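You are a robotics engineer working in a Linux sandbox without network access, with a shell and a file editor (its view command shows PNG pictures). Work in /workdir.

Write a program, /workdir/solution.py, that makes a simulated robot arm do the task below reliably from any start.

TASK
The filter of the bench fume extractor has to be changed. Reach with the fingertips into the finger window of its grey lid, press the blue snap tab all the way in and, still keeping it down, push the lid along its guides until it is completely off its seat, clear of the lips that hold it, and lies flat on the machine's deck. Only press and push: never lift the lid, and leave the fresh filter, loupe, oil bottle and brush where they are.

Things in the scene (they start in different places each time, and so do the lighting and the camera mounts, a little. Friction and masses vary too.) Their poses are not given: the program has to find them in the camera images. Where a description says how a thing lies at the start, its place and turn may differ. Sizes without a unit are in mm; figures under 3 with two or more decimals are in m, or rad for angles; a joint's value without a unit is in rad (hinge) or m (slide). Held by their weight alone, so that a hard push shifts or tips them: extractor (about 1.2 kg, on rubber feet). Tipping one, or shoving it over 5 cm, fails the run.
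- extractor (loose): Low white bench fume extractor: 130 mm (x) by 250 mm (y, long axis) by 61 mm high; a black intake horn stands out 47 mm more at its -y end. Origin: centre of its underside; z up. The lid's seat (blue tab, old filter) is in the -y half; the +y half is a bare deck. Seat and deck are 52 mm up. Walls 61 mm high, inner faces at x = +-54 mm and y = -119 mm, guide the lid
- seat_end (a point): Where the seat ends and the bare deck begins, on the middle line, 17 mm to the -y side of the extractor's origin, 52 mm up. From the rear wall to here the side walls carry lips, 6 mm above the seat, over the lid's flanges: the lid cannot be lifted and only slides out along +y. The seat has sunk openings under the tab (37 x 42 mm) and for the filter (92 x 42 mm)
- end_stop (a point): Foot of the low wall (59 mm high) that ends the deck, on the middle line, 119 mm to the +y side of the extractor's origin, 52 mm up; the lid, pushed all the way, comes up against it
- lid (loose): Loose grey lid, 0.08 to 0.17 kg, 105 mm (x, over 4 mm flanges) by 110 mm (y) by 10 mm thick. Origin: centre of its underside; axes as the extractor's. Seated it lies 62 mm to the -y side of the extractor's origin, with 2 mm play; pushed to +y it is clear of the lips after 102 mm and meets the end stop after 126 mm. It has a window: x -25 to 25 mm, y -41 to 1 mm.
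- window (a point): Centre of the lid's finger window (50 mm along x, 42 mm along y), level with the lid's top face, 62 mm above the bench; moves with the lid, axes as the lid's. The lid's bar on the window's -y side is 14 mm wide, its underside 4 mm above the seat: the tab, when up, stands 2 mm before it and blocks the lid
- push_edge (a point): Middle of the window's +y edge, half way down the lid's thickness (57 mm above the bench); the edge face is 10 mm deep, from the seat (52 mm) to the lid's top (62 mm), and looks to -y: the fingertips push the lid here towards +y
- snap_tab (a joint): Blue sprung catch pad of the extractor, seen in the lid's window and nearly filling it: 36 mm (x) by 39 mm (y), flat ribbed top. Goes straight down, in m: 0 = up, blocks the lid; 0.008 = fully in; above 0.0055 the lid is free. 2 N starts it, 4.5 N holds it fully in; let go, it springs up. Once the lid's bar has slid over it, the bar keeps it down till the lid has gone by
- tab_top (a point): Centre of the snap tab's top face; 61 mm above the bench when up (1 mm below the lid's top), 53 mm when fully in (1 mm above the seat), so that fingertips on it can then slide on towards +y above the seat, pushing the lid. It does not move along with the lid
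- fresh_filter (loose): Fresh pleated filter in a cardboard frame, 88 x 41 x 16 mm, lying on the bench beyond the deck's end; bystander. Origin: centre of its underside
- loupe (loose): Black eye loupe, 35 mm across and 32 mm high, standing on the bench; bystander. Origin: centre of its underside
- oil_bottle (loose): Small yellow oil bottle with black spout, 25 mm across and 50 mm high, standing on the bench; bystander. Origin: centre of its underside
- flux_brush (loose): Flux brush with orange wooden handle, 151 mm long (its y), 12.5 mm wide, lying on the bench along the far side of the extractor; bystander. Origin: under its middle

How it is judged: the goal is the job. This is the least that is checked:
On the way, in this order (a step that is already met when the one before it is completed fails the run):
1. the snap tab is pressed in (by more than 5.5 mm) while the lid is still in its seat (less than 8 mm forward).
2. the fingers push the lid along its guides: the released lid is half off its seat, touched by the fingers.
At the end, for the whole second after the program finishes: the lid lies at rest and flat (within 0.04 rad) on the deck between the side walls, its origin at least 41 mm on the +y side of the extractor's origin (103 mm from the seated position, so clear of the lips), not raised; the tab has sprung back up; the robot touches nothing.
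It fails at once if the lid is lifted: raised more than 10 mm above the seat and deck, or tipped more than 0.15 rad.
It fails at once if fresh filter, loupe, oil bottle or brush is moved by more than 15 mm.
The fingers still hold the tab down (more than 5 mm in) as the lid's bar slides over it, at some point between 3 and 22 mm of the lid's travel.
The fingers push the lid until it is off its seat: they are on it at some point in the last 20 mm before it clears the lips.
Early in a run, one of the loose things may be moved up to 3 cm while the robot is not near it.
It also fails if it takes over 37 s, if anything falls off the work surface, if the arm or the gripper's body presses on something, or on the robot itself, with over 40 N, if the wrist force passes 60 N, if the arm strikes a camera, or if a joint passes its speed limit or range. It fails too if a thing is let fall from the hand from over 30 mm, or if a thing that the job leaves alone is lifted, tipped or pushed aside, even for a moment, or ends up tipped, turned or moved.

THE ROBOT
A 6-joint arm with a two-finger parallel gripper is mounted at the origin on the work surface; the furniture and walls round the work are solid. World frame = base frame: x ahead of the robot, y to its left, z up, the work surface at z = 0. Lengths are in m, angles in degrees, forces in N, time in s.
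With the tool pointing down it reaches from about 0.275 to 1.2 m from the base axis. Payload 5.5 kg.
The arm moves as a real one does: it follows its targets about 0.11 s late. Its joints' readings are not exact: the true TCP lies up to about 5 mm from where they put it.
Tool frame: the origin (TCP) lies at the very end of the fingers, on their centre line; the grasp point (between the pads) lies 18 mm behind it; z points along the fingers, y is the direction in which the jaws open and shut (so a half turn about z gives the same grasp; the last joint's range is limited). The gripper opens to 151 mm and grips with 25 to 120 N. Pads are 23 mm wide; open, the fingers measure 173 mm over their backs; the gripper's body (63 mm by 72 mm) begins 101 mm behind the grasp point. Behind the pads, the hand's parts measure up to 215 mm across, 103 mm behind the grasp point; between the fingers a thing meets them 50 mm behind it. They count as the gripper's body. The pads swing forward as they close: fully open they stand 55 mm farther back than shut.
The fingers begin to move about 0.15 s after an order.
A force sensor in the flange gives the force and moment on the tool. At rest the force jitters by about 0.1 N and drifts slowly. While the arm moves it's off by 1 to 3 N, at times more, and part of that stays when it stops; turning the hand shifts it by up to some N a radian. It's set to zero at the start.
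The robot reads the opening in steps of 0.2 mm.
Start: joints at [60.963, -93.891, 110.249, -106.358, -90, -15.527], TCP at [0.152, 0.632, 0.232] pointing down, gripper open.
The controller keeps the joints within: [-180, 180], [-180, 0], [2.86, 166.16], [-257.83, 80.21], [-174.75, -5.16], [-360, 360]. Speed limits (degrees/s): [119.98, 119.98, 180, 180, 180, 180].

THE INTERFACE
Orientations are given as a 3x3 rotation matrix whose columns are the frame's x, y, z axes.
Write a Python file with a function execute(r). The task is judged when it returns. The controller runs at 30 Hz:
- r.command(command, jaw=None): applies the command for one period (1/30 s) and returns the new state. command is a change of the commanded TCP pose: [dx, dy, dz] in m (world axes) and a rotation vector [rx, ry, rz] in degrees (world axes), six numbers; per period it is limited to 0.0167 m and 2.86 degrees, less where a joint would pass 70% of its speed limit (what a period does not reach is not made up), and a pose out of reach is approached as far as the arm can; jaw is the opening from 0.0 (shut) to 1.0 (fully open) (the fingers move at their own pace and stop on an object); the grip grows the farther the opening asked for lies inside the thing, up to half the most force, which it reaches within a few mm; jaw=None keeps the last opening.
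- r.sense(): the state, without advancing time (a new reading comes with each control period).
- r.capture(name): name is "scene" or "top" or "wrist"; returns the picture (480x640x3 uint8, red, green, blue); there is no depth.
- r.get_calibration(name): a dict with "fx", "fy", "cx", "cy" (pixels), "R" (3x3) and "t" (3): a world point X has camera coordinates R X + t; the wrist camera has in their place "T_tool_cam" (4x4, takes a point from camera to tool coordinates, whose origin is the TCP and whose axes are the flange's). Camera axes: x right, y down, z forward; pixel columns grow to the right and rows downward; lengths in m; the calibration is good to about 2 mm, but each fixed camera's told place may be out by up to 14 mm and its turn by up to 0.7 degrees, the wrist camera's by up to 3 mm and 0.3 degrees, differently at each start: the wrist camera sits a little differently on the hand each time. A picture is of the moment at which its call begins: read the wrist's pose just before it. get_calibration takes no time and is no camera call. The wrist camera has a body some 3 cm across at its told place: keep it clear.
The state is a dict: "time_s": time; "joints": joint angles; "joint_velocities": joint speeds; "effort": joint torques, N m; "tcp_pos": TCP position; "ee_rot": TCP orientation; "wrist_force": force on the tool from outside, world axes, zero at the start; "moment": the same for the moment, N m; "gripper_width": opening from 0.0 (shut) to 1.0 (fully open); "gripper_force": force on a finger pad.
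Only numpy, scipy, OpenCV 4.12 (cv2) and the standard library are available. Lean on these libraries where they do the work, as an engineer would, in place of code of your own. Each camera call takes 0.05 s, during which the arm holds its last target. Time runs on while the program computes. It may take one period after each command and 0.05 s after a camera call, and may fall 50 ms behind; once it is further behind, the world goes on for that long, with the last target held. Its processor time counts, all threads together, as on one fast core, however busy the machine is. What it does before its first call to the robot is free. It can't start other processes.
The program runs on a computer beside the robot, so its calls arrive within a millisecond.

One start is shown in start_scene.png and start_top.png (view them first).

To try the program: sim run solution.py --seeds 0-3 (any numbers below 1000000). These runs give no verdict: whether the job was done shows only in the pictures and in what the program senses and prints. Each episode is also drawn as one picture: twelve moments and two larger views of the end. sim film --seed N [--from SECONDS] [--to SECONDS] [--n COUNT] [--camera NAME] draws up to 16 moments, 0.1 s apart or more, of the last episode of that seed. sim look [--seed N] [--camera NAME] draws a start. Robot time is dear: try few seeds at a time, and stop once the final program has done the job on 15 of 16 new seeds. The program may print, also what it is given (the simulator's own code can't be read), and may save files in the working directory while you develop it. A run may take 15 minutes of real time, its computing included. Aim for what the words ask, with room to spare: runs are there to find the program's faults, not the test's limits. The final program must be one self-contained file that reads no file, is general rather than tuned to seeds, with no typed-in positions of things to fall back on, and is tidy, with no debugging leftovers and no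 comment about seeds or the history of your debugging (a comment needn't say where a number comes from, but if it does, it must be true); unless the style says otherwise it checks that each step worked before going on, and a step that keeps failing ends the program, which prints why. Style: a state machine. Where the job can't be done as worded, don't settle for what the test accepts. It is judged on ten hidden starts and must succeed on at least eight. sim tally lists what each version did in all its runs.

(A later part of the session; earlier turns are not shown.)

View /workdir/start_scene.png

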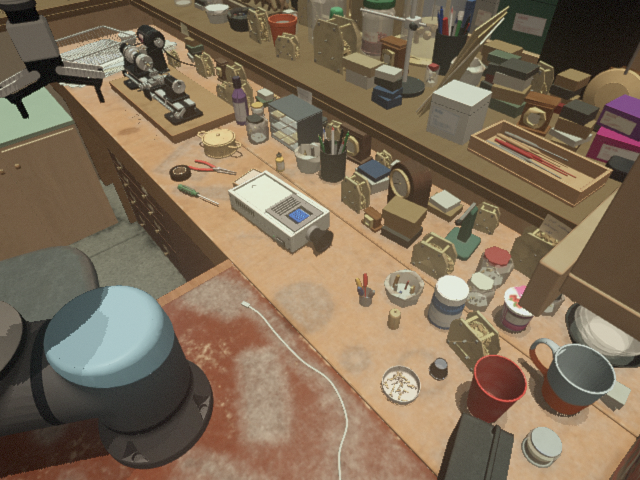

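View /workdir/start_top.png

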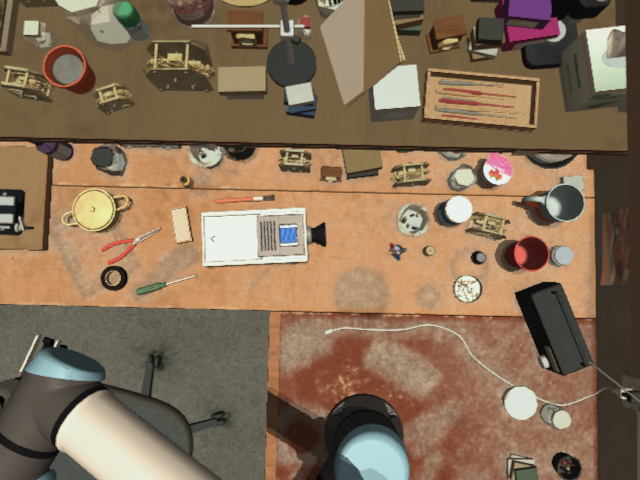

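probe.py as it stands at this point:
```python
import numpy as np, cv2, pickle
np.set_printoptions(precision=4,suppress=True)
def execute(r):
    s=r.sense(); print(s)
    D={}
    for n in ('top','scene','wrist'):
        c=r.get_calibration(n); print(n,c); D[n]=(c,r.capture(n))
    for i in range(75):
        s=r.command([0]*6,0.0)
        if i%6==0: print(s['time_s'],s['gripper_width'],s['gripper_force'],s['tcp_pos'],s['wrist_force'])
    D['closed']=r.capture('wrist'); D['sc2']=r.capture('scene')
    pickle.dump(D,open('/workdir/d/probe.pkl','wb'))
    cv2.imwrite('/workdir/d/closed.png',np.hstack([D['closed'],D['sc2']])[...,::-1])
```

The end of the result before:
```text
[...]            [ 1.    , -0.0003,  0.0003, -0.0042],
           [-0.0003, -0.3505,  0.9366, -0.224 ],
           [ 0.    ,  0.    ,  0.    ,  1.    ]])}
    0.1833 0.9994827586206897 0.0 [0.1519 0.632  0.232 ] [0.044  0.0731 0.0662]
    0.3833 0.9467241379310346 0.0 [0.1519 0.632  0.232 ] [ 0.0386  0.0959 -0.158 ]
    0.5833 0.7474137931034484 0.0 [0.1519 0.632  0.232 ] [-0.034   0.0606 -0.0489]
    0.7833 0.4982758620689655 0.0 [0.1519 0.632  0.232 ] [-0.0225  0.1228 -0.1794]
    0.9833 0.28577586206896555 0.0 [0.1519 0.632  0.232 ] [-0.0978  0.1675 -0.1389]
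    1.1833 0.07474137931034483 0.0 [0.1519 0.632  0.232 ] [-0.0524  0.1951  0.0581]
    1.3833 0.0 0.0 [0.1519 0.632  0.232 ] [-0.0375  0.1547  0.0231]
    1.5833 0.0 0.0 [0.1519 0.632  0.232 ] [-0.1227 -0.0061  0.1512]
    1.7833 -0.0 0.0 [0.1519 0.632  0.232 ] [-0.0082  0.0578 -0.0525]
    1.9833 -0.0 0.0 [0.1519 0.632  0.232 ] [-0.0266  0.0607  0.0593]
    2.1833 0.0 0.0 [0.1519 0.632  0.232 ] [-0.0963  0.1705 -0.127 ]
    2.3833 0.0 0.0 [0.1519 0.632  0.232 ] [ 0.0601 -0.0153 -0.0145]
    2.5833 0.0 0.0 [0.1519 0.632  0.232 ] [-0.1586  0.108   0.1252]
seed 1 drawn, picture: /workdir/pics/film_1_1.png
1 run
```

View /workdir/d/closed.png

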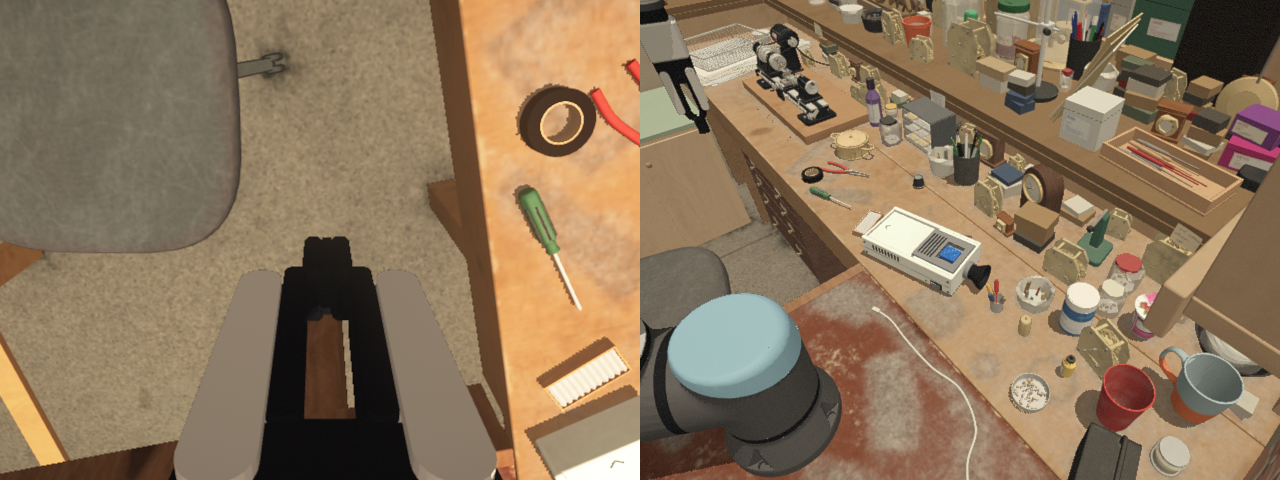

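```bash
cd /workdir; cat > t1.py <<'E'
import numpy as np, cv2, pickle, time
D=pickle.load(open('d/probe.pkl','rb')); c=D['top'][0]
K=np.array([[c['fx'],0,c['cx']],[0,c['fy'],c['cy']],[0,0,1]])
tiles=[]
for f in ['start_top.png']+[f'pics/look_{i}.png' for i in range(1,7)]:
    im=cv2.imread(f)
    hsv=cv2.cvtColor(im,cv2.COLOR_BGR2HSV)
    m=cv2.inRange(hsv,(98,110,70),(122,255,255))
    n,l,st,ce=cv2.connectedComponentsWithStats(m)
    print(f)
    for i in range(1,n):
        if st[i,4]>40:
            d=c['R'].T@np.linalg.solve(K,[*ce[i],1]); o=-c['R'].T@c['t']; p=o+d*(0.061-o[2])/d[2]
            print('  ',st[i],p.round(3),np.median(hsv[l==i],0))
    tiles.append(cv2.resize(im[170:320,190:390],None,fx=2.4,fy=2.4,interpolation=cv2.INTER_CUBIC))
tiles.append(tiles[0]*0)
cv2.imwrite('m.png',np.vstack([np.hstack(tiles[:4]),np.hstack(tiles[4:])]))
E
python3 t1.py
```

View /workdir/m.png

```text
start_top.png
   [280 228  17  15 233] [0.458 0.191 0.061] [108. 153. 211.]
pics/look_1.png
   [320 238  20  18 229] [0.428 0.092 0.061] [107. 159. 199.]
pics/look_2.png
   [336 233  18  18 222] [0.439 0.057 0.061] [109. 160. 210.]
pics/look_3.png
   [313 219  16  15 213] [0.477 0.113 0.061] [108. 135. 218.]
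pics/look_4.png
   [292 243  20  18 239] [0.418 0.158 0.061] [107. 150. 234.]
pics/look_5.png
   [306 233  18  16 224] [0.443 0.128 0.061] [108.  152.  220.5]
pics/look_6.png
   [342 248  17  16 217] [0.406 0.045 0.061] [110. 137. 205.]
```

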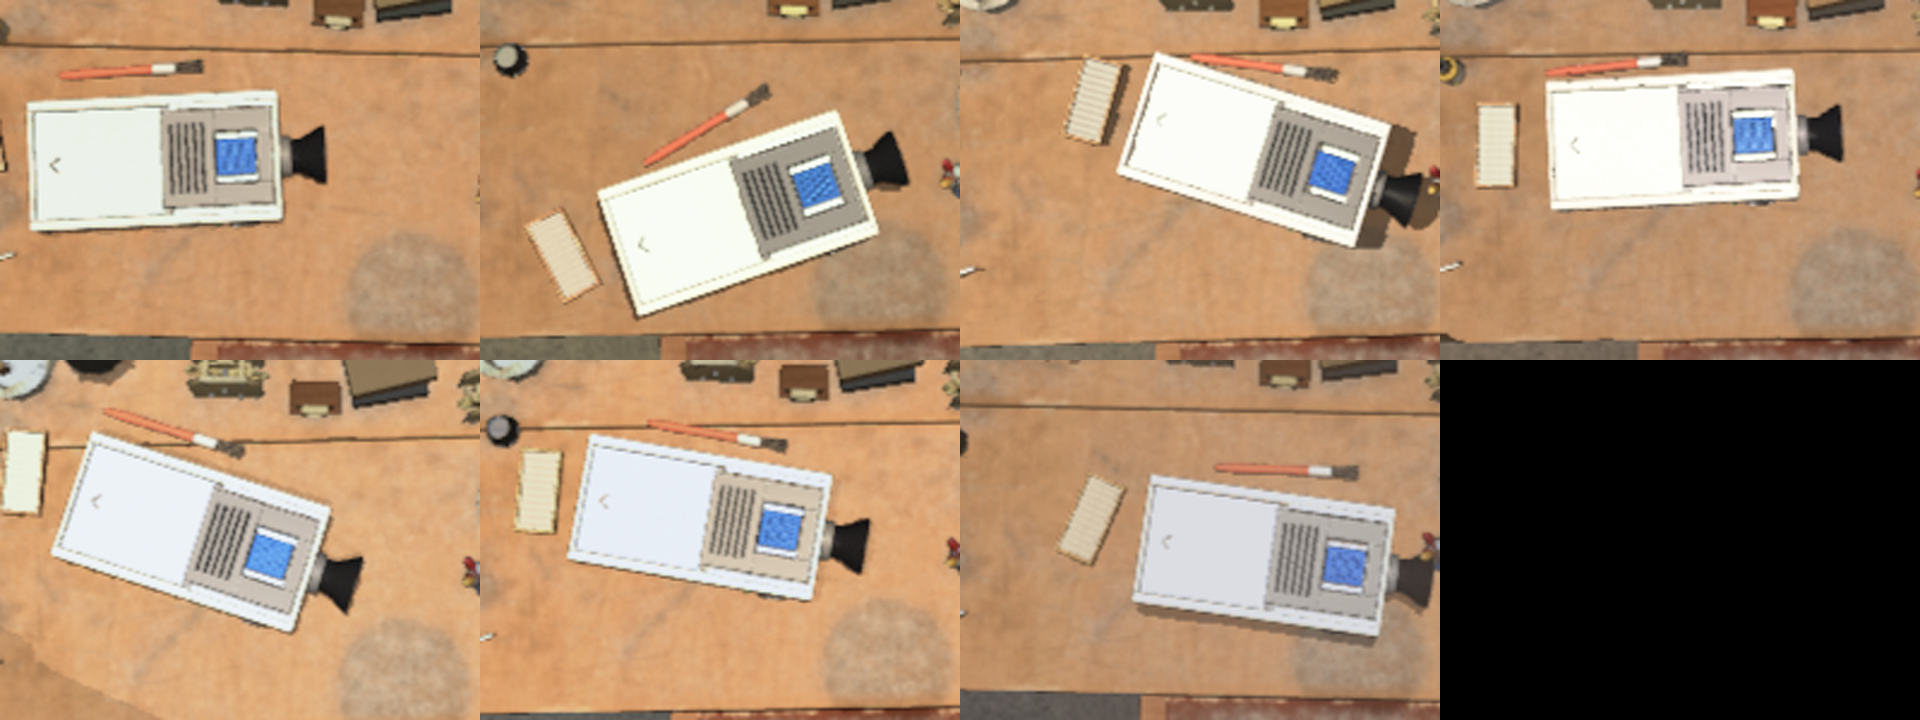

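```bash
cd /workdir; cat > probe.py <<'E'
import numpy as np, cv2, pickle
from scipy.spatial.transform import Rotation as Rot
np.set_printoptions(precision=4,suppress=True)
def execute(r):
    s=r.sense(); c=r.get_calibration('top'); im=r.capture('top')
    K=np.array([[c['fx'],0,c['cx']],[0,c['fy'],c['cy']],[0,0,1]])
    hsv=cv2.cvtColor(im,cv2.COLOR_RGB2HSV)
    def bp(u):
        d=c['R'].T@np.linalg.solve(K,[*u,1]); o=-c['R'].T@c['t']; return o+d*(0.061-o[2])/d[2]
    n,l,st,ce=cv2.connectedComponentsWithStats(cv2.inRange(hsv,(98,110,70),(122,255,255)))
    i=1+np.argmax(st[1:,4]); p=bp(ce[i])
    w=cv2.morphologyEx(cv2.inRange(hsv,(0,0,190),(180,40,255)),cv2.MORPH_OPEN,np.ones((15,15)))
    n,l,st,cw=cv2.connectedComponentsWithStats(w)
    q=bp(cw[1+np.argmin(np.linalg.norm(cw[1:]-ce[i],axis=1))])
    a=(q-p)/np.linalg.norm(q-p); print(p,a)
    R=np.c_[a,np.cross([0,0,-1],a),[0,0,-1]]
    st={'p':s['tcp_pos'].copy(),'R':s['ee_rot'].copy()}
    def move(P,T,jaw):
        N=int(T*30); d=P-st['p']; rv=Rot.from_matrix(R@st['R'].T).as_rotvec(degrees=True)
        u=np.linspace(0,1,N+1); u=np.diff(u*u*(3-2*u))
        for k in u: r.command([*(d*k),*(rv*k)],jaw)
        st['p']=P;st['R']=R
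        for k in range(14):
            s=r.command([0]*6)
            if k%4==1: print('  ',s['tcp_pos']-P,s['wrist_force'])
    out=[]
    def snap():
        s=r.sense(); out.append((s,r.capture('wrist')))
    move(p+[0,0,.14],3,1.0); snap()
    move(p+[0,0,.14],1,0.0); snap()
    move(p+[0,0,.08]-a*.02,1,0.0); snap()
    move(p+[0,0,.025],1,0.0); snap()
    pickle.dump((r.get_calibration('wrist'),out,c,im),open('/workdir/d/w_%d.pkl'%(p[1]*1000),'wb'))
    o=[x[1] for x in out]
    cv2.imwrite('/workdir/d/w_%d.png'%(p[1]*1000),np.vstack([np.hstack(o[:2]),np.hstack(o[2:])])[...,::-1])
E
sim run probe.py --seeds 3-4; ls d
```

```text
seed 3: ran (9.48 s, 0.07 s of it while the program computed)
  peaks (forces smoothed over 0.04 s; joint_speed as a share of its limit): {'wrist_N': 0.72, 'joint_speed': 0.33}
  printed:
    [0.4975 0.1014 0.061 ] [-0.0605  0.9982  0.    ]
       [-0.0004  0.0007  0.    ] [-0.4029  0.0045 -0.4333]
       [-0.  0. -0.] [-0.4189  0.2493 -0.323 ]
       [ 0. -0. -0.] [-0.6278  0.1351 -0.1581]
       [ 0. -0. -0.] [-0.6361  0.0981 -0.2439]
       [ 0.  0. -0.] [-0.7072  0.2157 -0.3654]
       [ 0.  0. -0.] [-0.6109  0.2543 -0.2031]
       [ 0. -0. -0.] [-0.8382  0.1477 -0.2042]
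       [ 0. -0. -0.] [-0.6315  0.3411 -0.2977]
       [-0.0002  0.0002  0.0005] [-0.6462  0.1738 -0.6355]
       [-0.  0. -0.] [-0.3261  0.2883  0.0417]
       [ 0. -0. -0.] [-0.4311  0.3208 -0.0607]
       [ 0. -0. -0.] [-0.4562  0.2643 -0.0383]
       [-0.0001 -0.0002  0.0005] [-0.5579  0.2035 -0.3145]
       [-0.0001  0.     -0.    ] [-0.4526 -0.0474 -0.1851]
       [ 0. -0. -0.] [-0.3657  0.087   0.0475]
       [ 0. -0.  0.] [-0.3247  0.1839 -0.1295]
seed 4: ran (9.47 s, 0.06 s of it while the program computed)
  peaks (forces smoothed over 0.04 s; joint_speed as a share of its limit): {'wrist_N': 0.65, 'joint_speed': 0.3}
  printed:
    [0.4564 0.1469 0.061 ] [0.3063 0.9519 0.    ]
       [-0.0004  0.0006  0.    ] [-0.0293  0.5186  0.2346]
       [-0.  0. -0.] [-0.1279  0.8737 -0.0268]
       [ 0. -0. -0.] [0.0463 0.9259 0.1714]
       [ 0. -0. -0.] [ 0.0032  0.7731 -0.0789]
       [0. 0. 0.] [0.1008 0.793  0.1731]
       [0. 0. 0.] [-0.0634  0.6906  0.1609]
       [0. 0. 0.] [ 0.1016  0.5818 -0.0048]
       [0. 0. 0.] [-0.0859  0.7216  0.173 ]
       [-0.0001  0.0002  0.0005] [ 0.1674  0.3047 -0.7594]
       [-0.  0. -0.] [-0.1589  0.2231  0.3566]
       [ 0.  0. -0.] [0.1477 0.0774 0.4119]
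       [ 0. -0.  0.] [0.1075 0.0908 0.2729]
       [-0.0002 -0.0002  0.0005] [ 0.1306  0.6875 -0.4948]
       [-0.0001 -0.     -0.    ] [ 0.2587  0.4914 -0.061 ]
       [-0.  0. -0.] [ 0.1132  0.5523 -0.0188]
       [0. 0. 0.] [ 0.2157  0.3781 -0.1569]
seed 3 drawn, picture: /workdir/pics/film_3_3.png
seed 4 drawn, picture: /workdir/pics/film_3_4.png
2 run
closed.png
probe.pkl
w_101.pkl
w_101.png
w_146.pkl
w_146.png
```

View /workdir/d/w_101.png

View /workdir/d/w_146.png

View /workdir/pics/film_3_3.png

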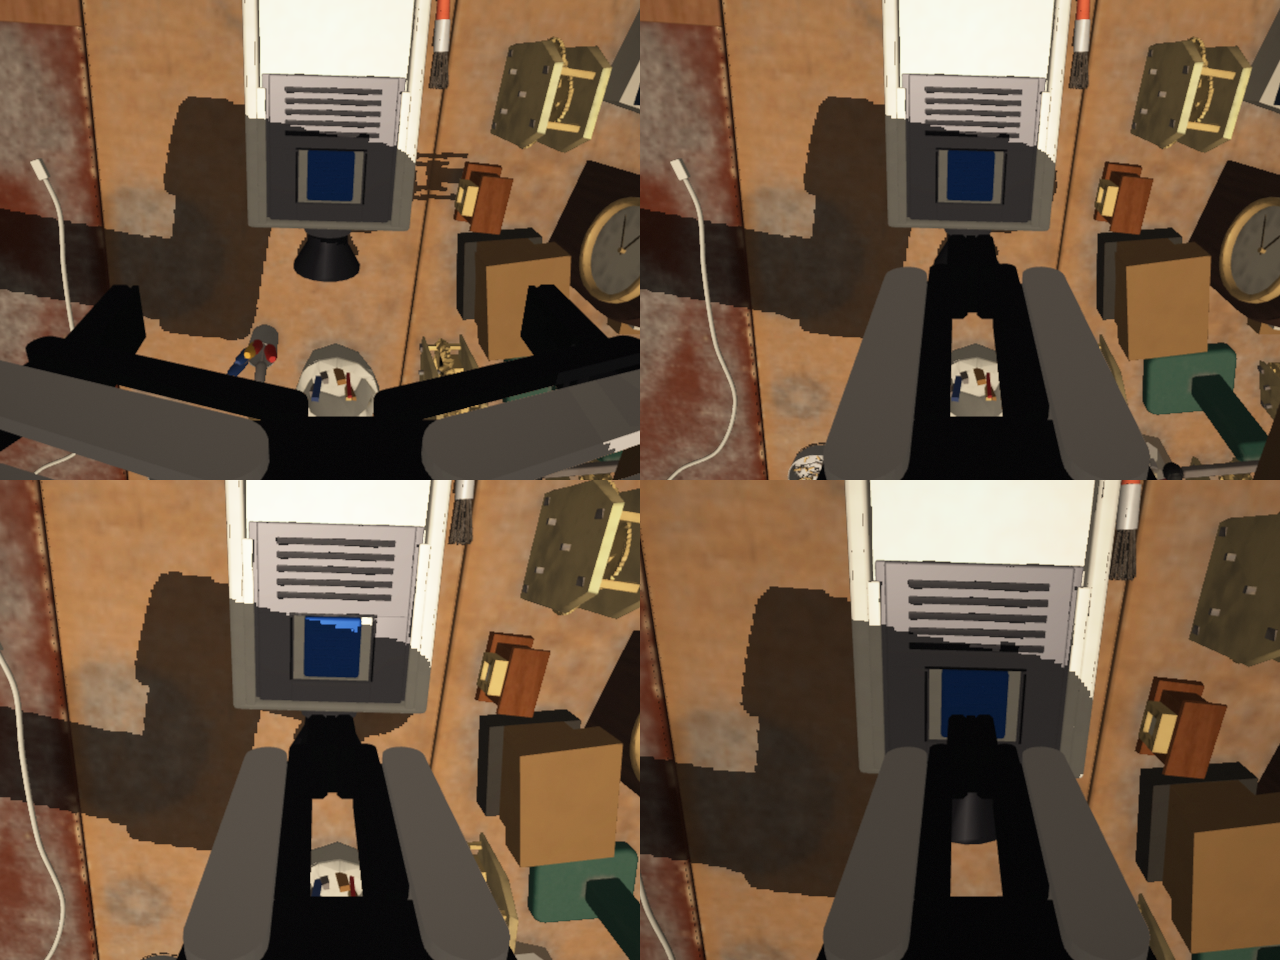

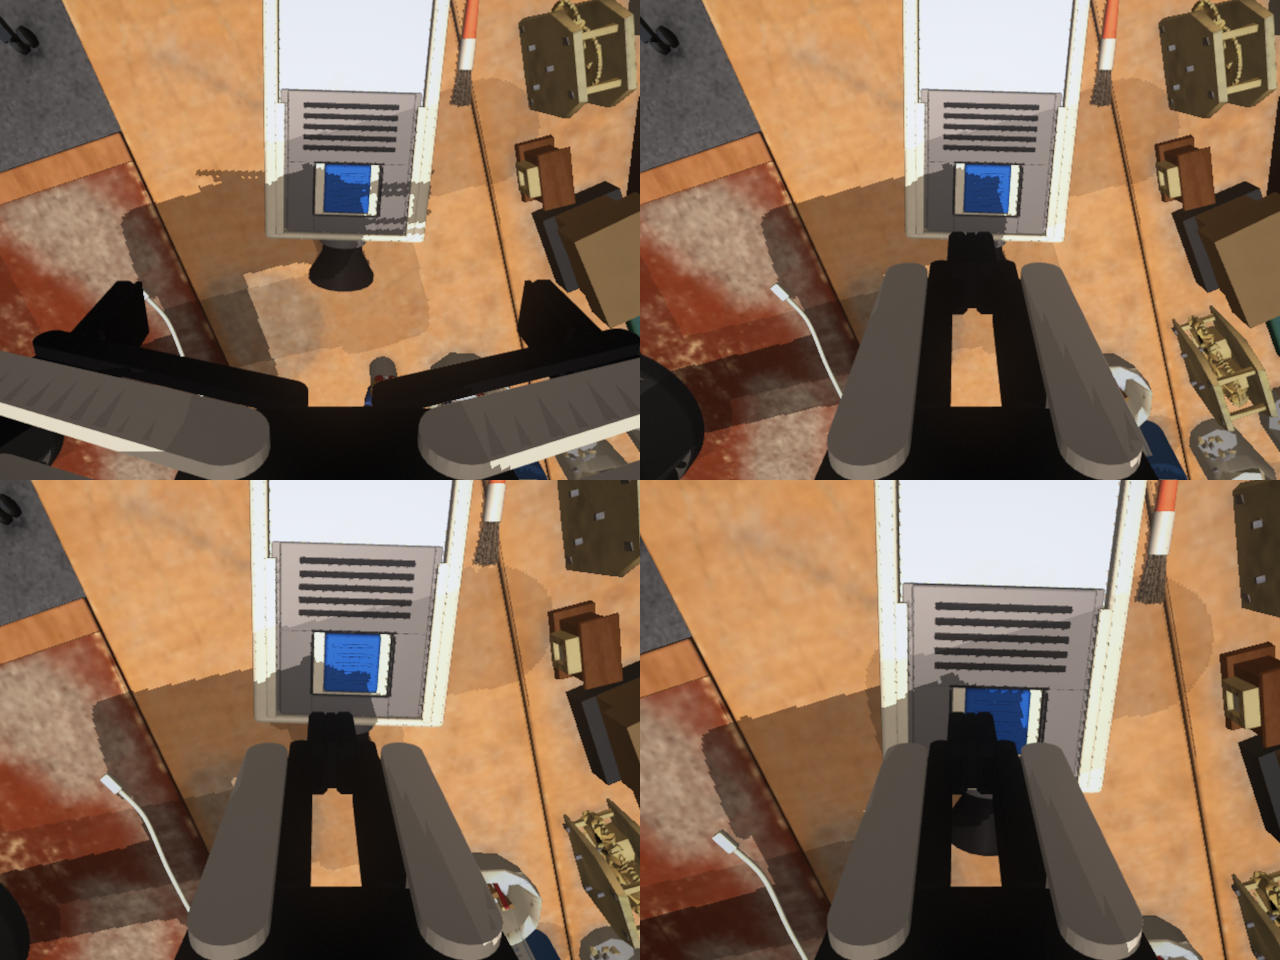

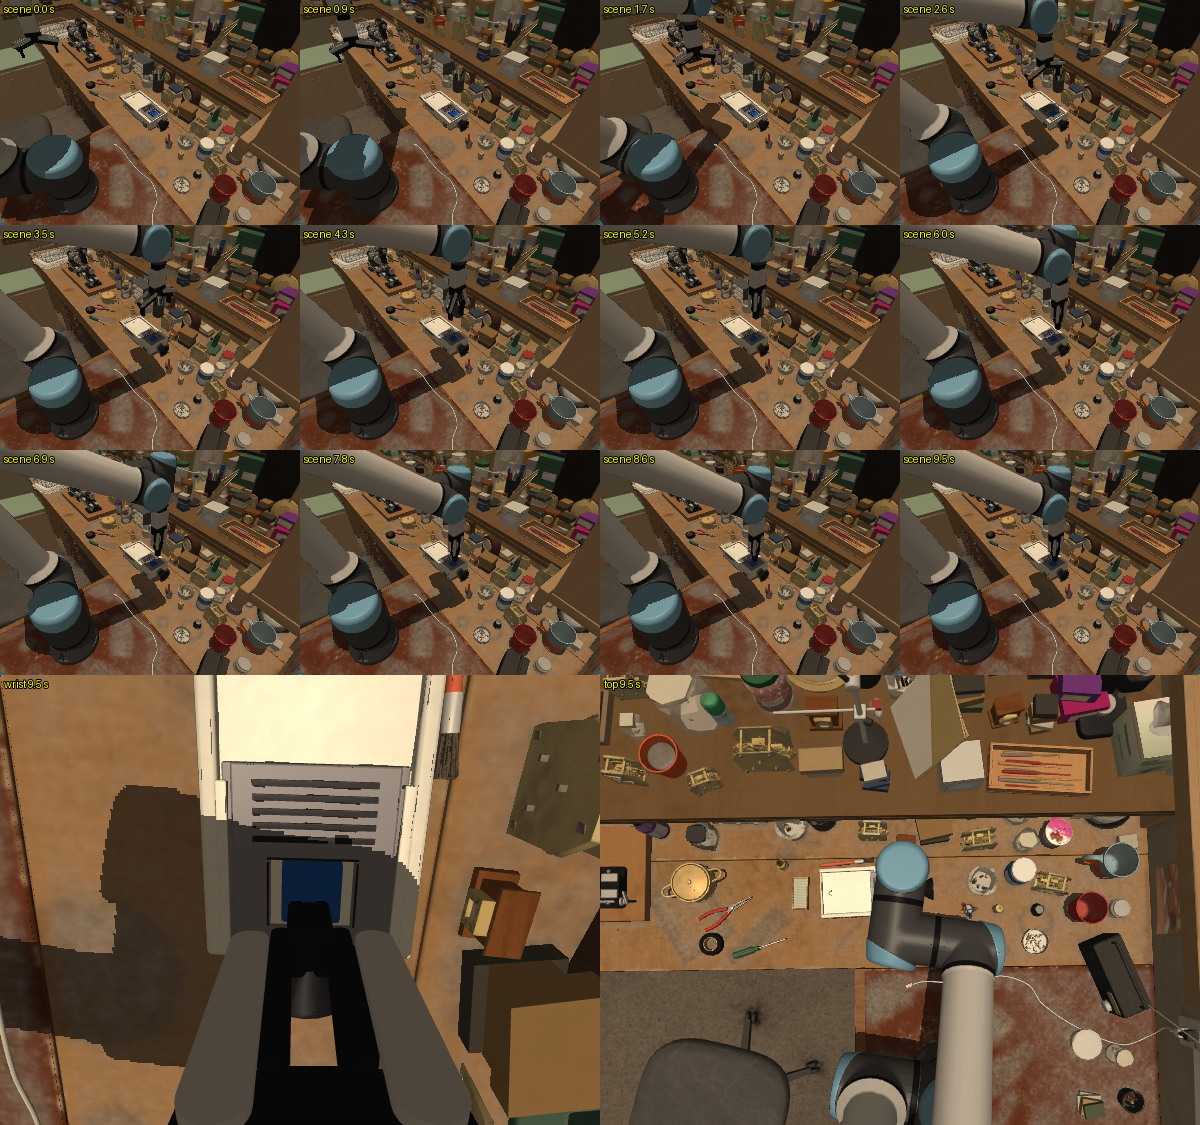

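```bash
cd /workdir; cat > solution.py <<'E'
"""Slide the lid off a bench fume extractor: press its snap tab and push with the shut fingertips.

SURVEY -> MEASURE -> AIM -> PRESS -> RELEASE -> PUSH -> WITHDRAW -> INSPECT -> DONE

Lengths are in m, forces in N. Extractor coordinates have their origin over the centre of the
body, level with the top of its walls; the lid leaves along +y.
"""
from collections import Counter, deque
from dataclasses import dataclass

import cv2
import numpy as np
from scipy.optimize import least_squares
from scipy.spatial.transform import Rotation

# Extractor and lid
HALF_WIDTH, HALF_LENGTH, TOP_HEIGHT = 0.065, 0.125, 0.061
TAB_WIDTH, TAB_LENGTH, TAB_Y, TAB_STROKE = 0.036, 0.039, -0.0815, 0.008
WINDOW_Y, PUSH_EDGE_Y, LID_FRONT_Y = -0.082, -0.061, -0.007   # with the lid seated
LID_LOCKED = 0.004        # lid travel up to which the tab may still block it
LID_GOAL = 0.116          # between the end of the lips (0.102) and the end stop (0.126)
LID_ACCEPTED = 0.108

# Hand
PERIOD = 1 / 30
OPEN, SHUT = 1.0, 0.0
PAD_HALF_WIDTH = 0.0115
OVERVIEW = (0.0, 0.0, 0.15)       # TCP places, in extractor coordinates
CLOSE_UP = (0.0, -0.105, 0.07)
HOVER = 0.012                     # above the walls, before entering the window
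GLIDE = 0.002                     # above the fully pressed tab, while crossing the seat

# Forces
TOUCH_FORCE = 1.3
BOTTOM_FORCE = 6.5                # more than the 4.5 N that holds the tab fully in
HOLD_FORCE = 5.2
RELEASE_LIMIT = 14.0
PUSH_LIMIT = 9.0

MAX_FAILURES = 3
TIME_LIMIT = 35.0

UP = np.array([0.0, 0.0, 1.0])


class StepFailed(Exception):
    """A state did not achieve its aim; the machine may go on from `resume`."""

    def __init__(self, reason, resume):
        super().__init__(reason)
        self.resume = resume


# ---------------------------------------------------------------- vision

@dataclass
class Frame:
    """A level coordinate frame in the world."""
    origin: np.ndarray
    yaw: float

    @property
    def axes(self):
        return Rotation.from_euler("z", self.yaw).as_matrix()

    @property
    def hand_rotation(self):
        """Fingers down, wrist camera on the +y side, both pads facing the push edge."""
        x, y, z = self.axes.T
        return np.column_stack([y, x, -z])

    def to_world(self, point):
        return self.origin + np.asarray(point) @ self.axes.T

    def to_local(self, point):
        return (np.asarray(point) - self.origin) @ self.axes


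class View:
    """A picture together with the place it was taken from."""

    def __init__(self, image, calibration, state):
        c = calibration
        if "T_tool_cam" in c:
            mount = np.asarray(c["T_tool_cam"])
            rotation = (state["ee_rot"] @ mount[:3, :3]).T
            self.centre = state["tcp_pos"] + state["ee_rot"] @ mount[:3, 3]
        else:
            rotation = np.asarray(c["R"])
            self.centre = -rotation.T @ c["t"]
        self.image = image
        self.projection = np.array([[c["fx"], 0, c["cx"]], [0, c["fy"], c["cy"]], [0, 0, 1]]) @ rotation

    def plan(self, frame, xs, ys):
        """The picture resampled on an even grid in the frame's plane (rows: ys, columns: xs)."""
        corner = frame.to_world([xs[0], ys[0], 0]) - self.centre
        steps = frame.axes[:, :2] * [xs[1] - xs[0], ys[1] - ys[0]]
        homography = self.projection @ np.column_stack([steps, corner])
        return cv2.warpPerspective(self.image, homography, (len(xs), len(ys)),
                                   flags=cv2.INTER_LINEAR | cv2.WARP_INVERSE_MAP)

    def back_project(self, pixels, height):
        """World points at the given height that are seen at these pixels."""
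        rays = np.column_stack([pixels, np.ones(len(pixels))]) @ np.linalg.inv(self.projection).T
        return self.centre + rays * ((height - self.centre[2]) / rays[:, 2:])


def saturation(image):
    """Colourfulness, about the same in light and in shadow; near zero on white, grey and black."""
    red, green, blue = cv2.split(image.astype(np.float32))
    high = np.maximum(np.maximum(red, green), blue)
    low = np.minimum(np.minimum(red, green), blue)
    return (high - low) / (high + 10)


def blue_mask(image):
    return cv2.inRange(cv2.cvtColor(image, cv2.COLOR_RGB2HSV), (98, 105, 22), (124, 255, 255))


def find_extractor(view):
    """Rough frame of the extractor: a tab-sized blue patch set in a colourless body. None if unseen."""
    grid = np.arange(-0.25, 0.25, 0.002)
    along = np.linspace(-0.115, 0.115, 24)
    inside = np.array([(x, y - TAB_Y) for x in (-0.059, 0.059) for y in along])
    outside = np.array([(x, y - TAB_Y) for x in (-0.073, 0.073) for y in along])
    yaws = np.radians(np.arange(-180, 180))
    turns = Rotation.from_euler("z", yaws).as_matrix()[:, :2, :2]

    def mean_by_yaw(plan, points):
        cells = np.rint((points @ turns.transpose(0, 2, 1) - grid[0]) / (grid[1] - grid[0])).astype(int)
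        return plan[cells[..., 1], cells[..., 0]].mean(axis=1)

    best_contrast, best = 0.12, None
    for contour in cv2.findContours(blue_mask(view.image), cv2.RETR_EXTERNAL, cv2.CHAIN_APPROX_SIMPLE)[0]:
        if len(contour) < 4:
            continue
        outline = view.back_project(contour[:, 0], TOP_HEIGHT)[:, :2].astype(np.float32)
        centre, sides, _ = cv2.minAreaRect(outline)
        if min(sides) < 0.7 * TAB_WIDTH or max(sides) > 1.4 * TAB_LENGTH:
            continue
        tab = np.array([*centre, TOP_HEIGHT])
        plan = saturation(view.plan(Frame(tab, 0.0), grid, grid))
        contrast = mean_by_yaw(plan, outside) - mean_by_yaw(plan, inside)
        if contrast.max() > best_contrast:
            best_contrast, yaw = contrast.max(), yaws[contrast.argmax()]
            best = Frame(Frame(tab, yaw).to_world([0, -TAB_Y, 0]), yaw)
    return best


def outline_points(view, frame, reach):
    """Points on the left, right and rear outline, each with its outward normal and nominal distance."""
    step = 0.0005
    across = np.arange(-reach, reach, step)
    side = np.arange(-0.115, 0.115, 0.002)
    rear = np.arange(-0.060, 0.061, 0.001)
    found = []
    for turn, distance, along in ((0, HALF_WIDTH, side), (np.pi, HALF_WIDTH, side), (-np.pi / 2, HALF_LENGTH, rear)):
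        wall = Frame(frame.origin, frame.yaw + turn)
        strip = saturation(view.plan(wall, distance + across, along))
        rise = np.gradient(cv2.GaussianBlur(strip, (0, 0), sigmaX=1.5, sigmaY=0.5), axis=1)
        sharp = rise.max(axis=1) > 0.025
        points = np.column_stack([distance + across[rise.argmax(axis=1)], along, np.zeros(len(along))])[sharp]
        found.append((frame.to_local(wall.to_world(points))[:, :2], turn, distance))
    return found


def fit_extractor(view, frame):
    """Refine the frame on the body's outline, whose apparent size gives the height. None if it won't fit."""
    for reach in (0.012, 0.004):
        walls = outline_points(view, frame, reach)

        def misfits(pose):
            x, y, yaw, scale = pose
            return [(points - [x, y]) @ [np.cos(yaw + turn), np.sin(yaw + turn)] - scale * distance
                    for points, turn, distance in walls]

        if min(len(points) for points, _, _ in walls) < 20:
            return None
        pose = least_squares(lambda p: 1000 * np.concatenate(misfits(p)), [0, 0, 0, 1],
                             loss="cauchy", f_scale=0.7, x_scale=[0.001, 0.001, 0.01, 0.01]).x
        x, y, yaw, scale = pose
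        origin = view.centre + (frame.to_world([x, y, 0]) - view.centre) / scale
        frame = Frame(origin, frame.yaw + yaw)
    supported = all(np.sum(np.abs(m) < 0.001) >= 20 for m in misfits(pose))
    return frame if supported and abs(frame.origin[2] - TOP_HEIGHT) < 0.015 else None


def tab_depth(view, frame):
    """How far the tab is in, from the parallax of its rear edge. None if it is not where it belongs."""
    ys = np.arange(TAB_Y - 0.03, TAB_Y + 0.03, 0.00025)
    plan = view.plan(frame, np.arange(-0.012, 0.012, 0.001), ys)
    rows = np.flatnonzero((blue_mask(plan) > 0).mean(axis=1) > 0.5)
    if len(rows) < len(ys) // 3:
        return None
    rear = TAB_Y - TAB_LENGTH / 2
    _, camera_y, camera_z = frame.to_local(view.centre)
    return (ys[rows[0]] - rear) * camera_z / (camera_y - ys[rows[0]])


class LidTracker:
    """Measures the lid's travel by finding again the vent slots seen on the seated lid."""
    STEP = 0.0005
    PLAY = 0.005
    XS = np.arange(-0.030, 0.030, 0.001)
    YS = np.arange(PUSH_EDGE_Y - PLAY, HALF_LENGTH, STEP)

    def __init__(self, view, frame):
        on_lid = (self.YS >= PUSH_EDGE_Y + 0.003) & (self.YS < LID_FRONT_Y - 0.002)
        self.start = np.argmax(on_lid)
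        self.slots = self.dark_lines(view, frame)[on_lid]

    def dark_lines(self, view, frame):
        grey = cv2.cvtColor(view.plan(frame, self.XS, self.YS), cv2.COLOR_RGB2GRAY)
        lines = cv2.morphologyEx(np.log(grey.astype(np.float32) + 5), cv2.MORPH_BLACKHAT, np.ones((15, 1), np.uint8))
        return np.minimum(np.median(lines, axis=1, keepdims=True), 0.4)

    def travel(self, view, frame):
        """Distance from the seated position, or None if the slots are not recognised."""
        match = cv2.matchTemplate(self.dark_lines(view, frame), self.slots, cv2.TM_CCOEFF_NORMED)
        return (match.argmax() - self.start) * self.STEP if match.max() > 0.6 else None


# ---------------------------------------------------------------- motion

class Arm:
    """Keeps the commanded pose and a smoothed wrist force, and makes guarded straight moves."""

    def __init__(self, robot):
        self.robot = robot
        self.state = robot.sense()
        self.target = np.array(self.state["tcp_pos"])
        self.rotation = np.array(self.state["ee_rot"])
        self.forces = deque([self.state["wrist_force"]], maxlen=3)
        self.bias = np.zeros(3)

    @property
    def position(self):
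        return np.array(self.state["tcp_pos"])

    @property
    def force(self):
        return np.mean(self.forces, axis=0) - self.bias

    def step(self, shift=np.zeros(3), turn=np.zeros(3), jaw=None):
        self.state = self.robot.command([*shift, *np.degrees(turn)], jaw)
        self.target = self.target + shift
        self.rotation = Rotation.from_rotvec(turn).as_matrix() @ self.rotation
        self.forces.append(self.state["wrist_force"])

    def wait(self, seconds):
        for _ in range(round(seconds / PERIOD)):
            self.step()

    def tare(self):
        readings = []
        for _ in range(8):
            self.step()
            readings.append(self.state["wrist_force"])
        self.bias = np.mean(readings, axis=0)

    def move(self, goal, speed, rotation=None, jaw=None, stop=None):
        """Move smoothly at the given mean speed. False if `stop` ended the move early."""
        shift = goal - self.target
        turn = np.zeros(3) if rotation is None else Rotation.from_matrix(rotation @ self.rotation.T).as_rotvec()
        seconds = max(np.linalg.norm(shift) / speed, np.linalg.norm(turn) / 0.6, 0.3)
        phase = np.linspace(0, 1, int(np.ceil(seconds / PERIOD)) + 1)
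        for share in np.diff(phase ** 2 * (3 - 2 * phase)):
            self.step(shift * share, turn * share, jaw)
            if stop is not None and stop():
                return False
        return True

    def creep(self, direction, speed, distance, until):
        """Move at a steady speed until the condition holds. False if it never did."""
        for _ in range(int(distance / (speed * PERIOD))):
            if until():
                return True
            self.step(direction * speed * PERIOD)
        return until()

    def settle(self, jaw):
        """Wait for the arm to reach its target and the fingers their opening. False if they do not."""
        for _ in range(60):
            self.step(jaw=jaw)
            if np.linalg.norm(self.position - self.target) < 0.0003 and abs(self.state["gripper_width"] - jaw) < 0.02:
                self.wait(0.1)
                return True
        self.target, self.rotation = self.position, np.array(self.state["ee_rot"])
        return False

    def look(self, camera):
        state = self.robot.sense()
        return View(self.robot.capture(camera), self.robot.get_calibration(camera), state)


# ---------------------------------------------------------------- the job

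class LidJob:
    """State machine: each state is a method that returns the next one, or raises StepFailed."""

    def __init__(self, robot):
        self.arm = Arm(robot)
        self.frame = None        # the extractor
        self.tracker = None
        self.travel = 0.0        # of the lid, as last seen
        self.bottom = None       # TCP height on the fully pressed tab

    def run(self):
        state, failures = self.survey, Counter()
        while state is not None:
            if self.arm.state["time_s"] > TIME_LIMIT:
                print(f"Stopped before {state.__name__}: out of time")
                return
            try:
                state = state()
            except StepFailed as failure:
                print(f"{state.__name__} failed: {failure}")
                failures[state.__name__] += 1
                if failures[state.__name__] >= MAX_FAILURES:
                    self.leave_window()
                    print(f"Stopped: {state.__name__} keeps failing")
                    return
                state = failure.resume

    def go_to(self, place, jaw, speed):
        self.arm.move(self.frame.to_world(place), speed, self.frame.hand_rotation, jaw)
        if not self.arm.settle(jaw):
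            raise StepFailed("the hand did not reach its pose", self.withdraw)

    def relocate(self, resume):
        """Update the extractor's frame from a wrist picture, and return that picture."""
        view = self.arm.look("wrist")
        frame = fit_extractor(view, find_extractor(view) or self.frame)
        if frame is None:
            raise StepFailed("the wrist camera does not make out the extractor", resume)
        self.frame = frame
        return view

    def push_to(self, travel, height, speed, limit):
        """Push until the lid has the given travel. False if it resisted with more than `limit`."""
        goal = self.frame.to_world([0, PUSH_EDGE_Y - PAD_HALF_WIDTH + travel, 0])
        goal[2] = height
        return self.arm.move(goal, speed, stop=lambda: np.linalg.norm(self.arm.force) > limit)

    def leave_window(self):
        """Back off the push edge, so as not to drag the lid up, and rise."""
        arm = self.arm
        _, y, z = self.frame.to_local(arm.position) if self.frame else (0, 0, np.inf)
        if z < HOVER:
            back = np.clip(y - WINDOW_Y - self.travel, 0.0, 0.005)
            arm.move(arm.target - back * self.frame.axes[:, 1], 0.02)
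            arm.move(arm.target + 0.04 * UP, 0.07)

    def survey(self):
        """Find the extractor roughly with a fixed camera."""
        for camera in ("top", "scene"):
            frame = find_extractor(self.arm.look(camera))
            if frame is not None:
                self.frame = frame
                return self.measure
        self.arm.wait(0.5)
        raise StepFailed("no fixed camera shows the extractor", self.survey)

    def measure(self):
        """See the whole extractor from above and learn the look of the seated lid."""
        self.go_to(OVERVIEW, OPEN, 0.25)
        view = self.relocate(self.measure)
        if np.linalg.norm(self.frame.to_local(self.arm.position)[:2] - OVERVIEW[:2]) > 0.02:
            self.go_to(OVERVIEW, OPEN, 0.1)
            view = self.relocate(self.measure)
        self.tracker = LidTracker(view, self.frame)
        return self.aim

    def aim(self):
        """Shut the fingers, take a closer look and stand over the middle of the window."""
        self.go_to(CLOSE_UP, SHUT, 0.12)
        self.relocate(self.inspect)
        self.go_to((0, WINDOW_Y + self.travel, HOVER), SHUT, 0.08)
        self.arm.tare()
        return self.press if self.bottom is None or self.travel < LID_LOCKED else self.reenter

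    def press(self):
        """Press the tab to its stop, and check by the stroke that it was the tab."""
        arm = self.arm
        if not arm.creep(-UP, 0.010, HOVER + 0.008, lambda: arm.force[2] > TOUCH_FORCE):
            raise StepFailed("nothing was felt where the tab should be", self.withdraw)
        touch = arm.position[2]
        stopped = arm.creep(-UP, 0.004, TAB_STROKE + 0.003, lambda: arm.force[2] > BOTTOM_FORCE)
        arm.wait(0.2)
        arm.creep(UP, 0.001, 0.002, lambda: arm.force[2] < HOLD_FORCE)
        arm.wait(0.1)
        stroke = touch - arm.position[2]
        if not stopped or stroke < 0.7 * TAB_STROKE:
            raise StepFailed(f"no tab stroke ending on a stop (gave {stroke * 1000:.1f} mm)", self.withdraw)
        self.bottom = arm.target[2]
        return self.release

    def release(self):
        """Keep the tab down and push until the lid's bar has taken it over."""
        if not self.push_to(0.020, self.bottom, 0.015, RELEASE_LIMIT):
            raise StepFailed("the lid did not come free", self.withdraw)
        self.arm.move(self.arm.target + GLIDE * UP, 0.01)
        return self.push

    def reenter(self):
        """Go back into the window of a lid that is released but not far enough along."""
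        arm = self.arm
        goal = np.append(arm.target[:2], self.bottom + GLIDE)
        if not arm.move(goal, 0.01, stop=lambda: arm.force[2] > BOTTOM_FORCE):
            raise StepFailed("the fingers did not enter the window", self.withdraw)
        return self.push

    def push(self):
        """Push the lid off its seat, the fingertips a little above the seat."""
        if not self.push_to(LID_GOAL, self.bottom + GLIDE, 0.03, PUSH_LIMIT):
            raise StepFailed("the lid met resistance", self.withdraw)
        self.arm.wait(0.3)
        return self.withdraw

    def withdraw(self):
        self.leave_window()
        return self.inspect if self.tracker else self.measure

    def inspect(self):
        """Check from above that the lid is clear of the lips and the tab is up again."""
        self.go_to(OVERVIEW, OPEN, 0.12)
        view = self.relocate(self.inspect)
        travel, depth = self.tracker.travel(view, self.frame), tab_depth(view, self.frame)
        if travel is None:
            raise StepFailed("the lid is not recognised", self.inspect)
        self.travel = travel
        if travel < LID_ACCEPTED:
            raise StepFailed(f"the lid has only gone {travel * 1000:.0f} mm", self.aim)
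        if depth is None or depth > TAB_STROKE / 2:
            raise StepFailed("the tab is not seen to be up", self.inspect)
        print(f"Done: the lid has gone {travel * 1000:.0f} mm and the tab is up")
        return None


def execute(r):
    LidJob(r).run()
E
cat > t2.py <<'E'
import numpy as np, cv2, pickle, time,glob
from solution import *
np.set_printoptions(precision=4,suppress=True)
D=pickle.load(open('d/probe.pkl','rb'))
for n in ('top','scene'): print(n,find_extractor(View(D[n][1],D[n][0],None)))
for f in ['start_top.png']+[f'pics/look_{i}.png' for i in range(1,7)]:
    print(find_extractor(View(cv2.imread(f)[...,::-1].copy(),D['top'][0],None)))
T=[]
for f in glob.glob('d/w_*.pkl'):
    cw,out,c,im=pickle.load(open(f,'rb'))
    print('top',find_extractor(View(im,c,None)))
    tr=None
    for s,im in out[:3]:
        v=View(im,cw,s); t=time.time(); a=find_extractor(v); b=fit_extractor(v,a); t=time.time()-t
        tr=tr or LidTracker(v,b)
        print(a,b,t,tab_depth(v,b),tr.travel(v,b))
        xs=np.arange(-.08,.08,.0005); ys=np.arange(-.14,.06,.0005)
        p=v.plan(b,xs,ys)
        P=lambda x,y:(int(round((x-xs[0])/.0005)),int(round((y-ys[0])/.0005)))
        for q in [(-.065,-.125,.065,.125),(-.025,-.103,.025,-.061),(-.0525,-.117,.0525,-.007)]:
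            cv2.rectangle(p,P(*q[:2]),P(*q[2:]),(0,255,0),1)
        T.append(p[::-1,:,::-1])
    for y in(-.011,.011):
        pc=np.linalg.inv(cw['T_tool_cam'])@[.0115,y,0,1]; print('tip',pc[0]/pc[2]*cw['fx']+cw['cx'],pc[1]/pc[2]*cw['fy']+cw['cy'])
cv2.imwrite('m.png',cv2.resize(np.vstack([np.hstack(T[:3]),np.hstack(T[3:])]),None,fx=1.4,fy=1.4))
E
python3 t2.py
```

View /workdir/m.png

```text
top Frame(origin=array([0.4023, 0.1698, 0.061 ]), yaw=np.float64(0.3141592653589793))
scene Frame(origin=array([0.4147, 0.1498, 0.061 ]), yaw=np.float64(0.29670597283903605))
Frame(origin=array([0.4556, 0.2711, 0.061 ]), yaw=np.float64(0.017453292519943295))
Frame(origin=array([0.4023, 0.1698, 0.061 ]), yaw=np.float64(0.3141592653589793))
Frame(origin=array([0.4644, 0.1351, 0.061 ]), yaw=np.float64(-0.3141592653589793))
Frame(origin=array([0.474 , 0.1942, 0.061 ]), yaw=np.float64(0.03490658503988659))
Frame(origin=array([0.4431, 0.2355, 0.061 ]), yaw=np.float64(-0.3141592653589793))
Frame(origin=array([0.4586, 0.2082, 0.061 ]), yaw=np.float64(-0.19198621771937624))
Frame(origin=array([0.4178, 0.1265, 0.061 ]), yaw=np.float64(-0.13962634015954636))
top Frame(origin=array([0.4941, 0.1822, 0.061 ]), yaw=np.float64(0.03490658503988659))
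Frame(origin=array([0.4931, 0.1896, 0.061 ]), yaw=np.float64(0.08726646259971647)) Frame(origin=array([0.4975, 0.1894, 0.0617]), yaw=np.float64(0.032631488464486304)) 0.010422468185424805 0.0016853224332024417 0.0
Frame(origin=array([0.5002, 0.1899, 0.061 ]), yaw=np.float64(0.0)) Frame(origin=array([0.4975, 0.1894, 0.0616]), yaw=np.float64(0.032423598378938545)) 0.010338783264160156 0.0016863703321230614 0.0
Frame(origin=array([0.4957, 0.1899, 0.061 ]), yaw=np.float64(0.05235987755982989)) Frame(origin=array([0.4973, 0.1893, 0.061 ]), yaw=np.float64(0.03220390402013934)) 0.008827447891235352 0.002603858349873784 0.0005
tip 307.21176755739015 232.89322551059257
tip 351.3208833786237 232.88015708560903
top Frame(origin=array([0.483, 0.224, 0.061]), yaw=np.float64(-0.33161255787892263))
Frame(origin=array([0.4998, 0.2145, 0.061 ]), yaw=np.float64(-0.3665191429188092)) Frame(origin=array([0.4976, 0.2139, 0.0569]), yaw=np.float64(-0.34067667062411916)) 0.009853363037109375 0.0007732729403432101 0.0
Frame(origin=array([0.4998, 0.2145, 0.061 ]), yaw=np.float64(-0.3665191429188092)) Frame(origin=array([0.4976, 0.2139, 0.0568]), yaw=np.float64(-0.3408807382365838)) 0.00867772102355957 0.0007734363700907755 0.0
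Frame(origin=array([0.4954, 0.2162, 0.061 ]), yaw=np.float64(-0.3141592653589793)) Frame(origin=array([0.4974, 0.2142, 0.0572]), yaw=np.float64(-0.3405937175666398)) 0.008307218551635742 0.0007792933685864245 0.0
tip 307.21033871416256 232.89123562667234
tip 351.31960984143814 232.87816720239127
```

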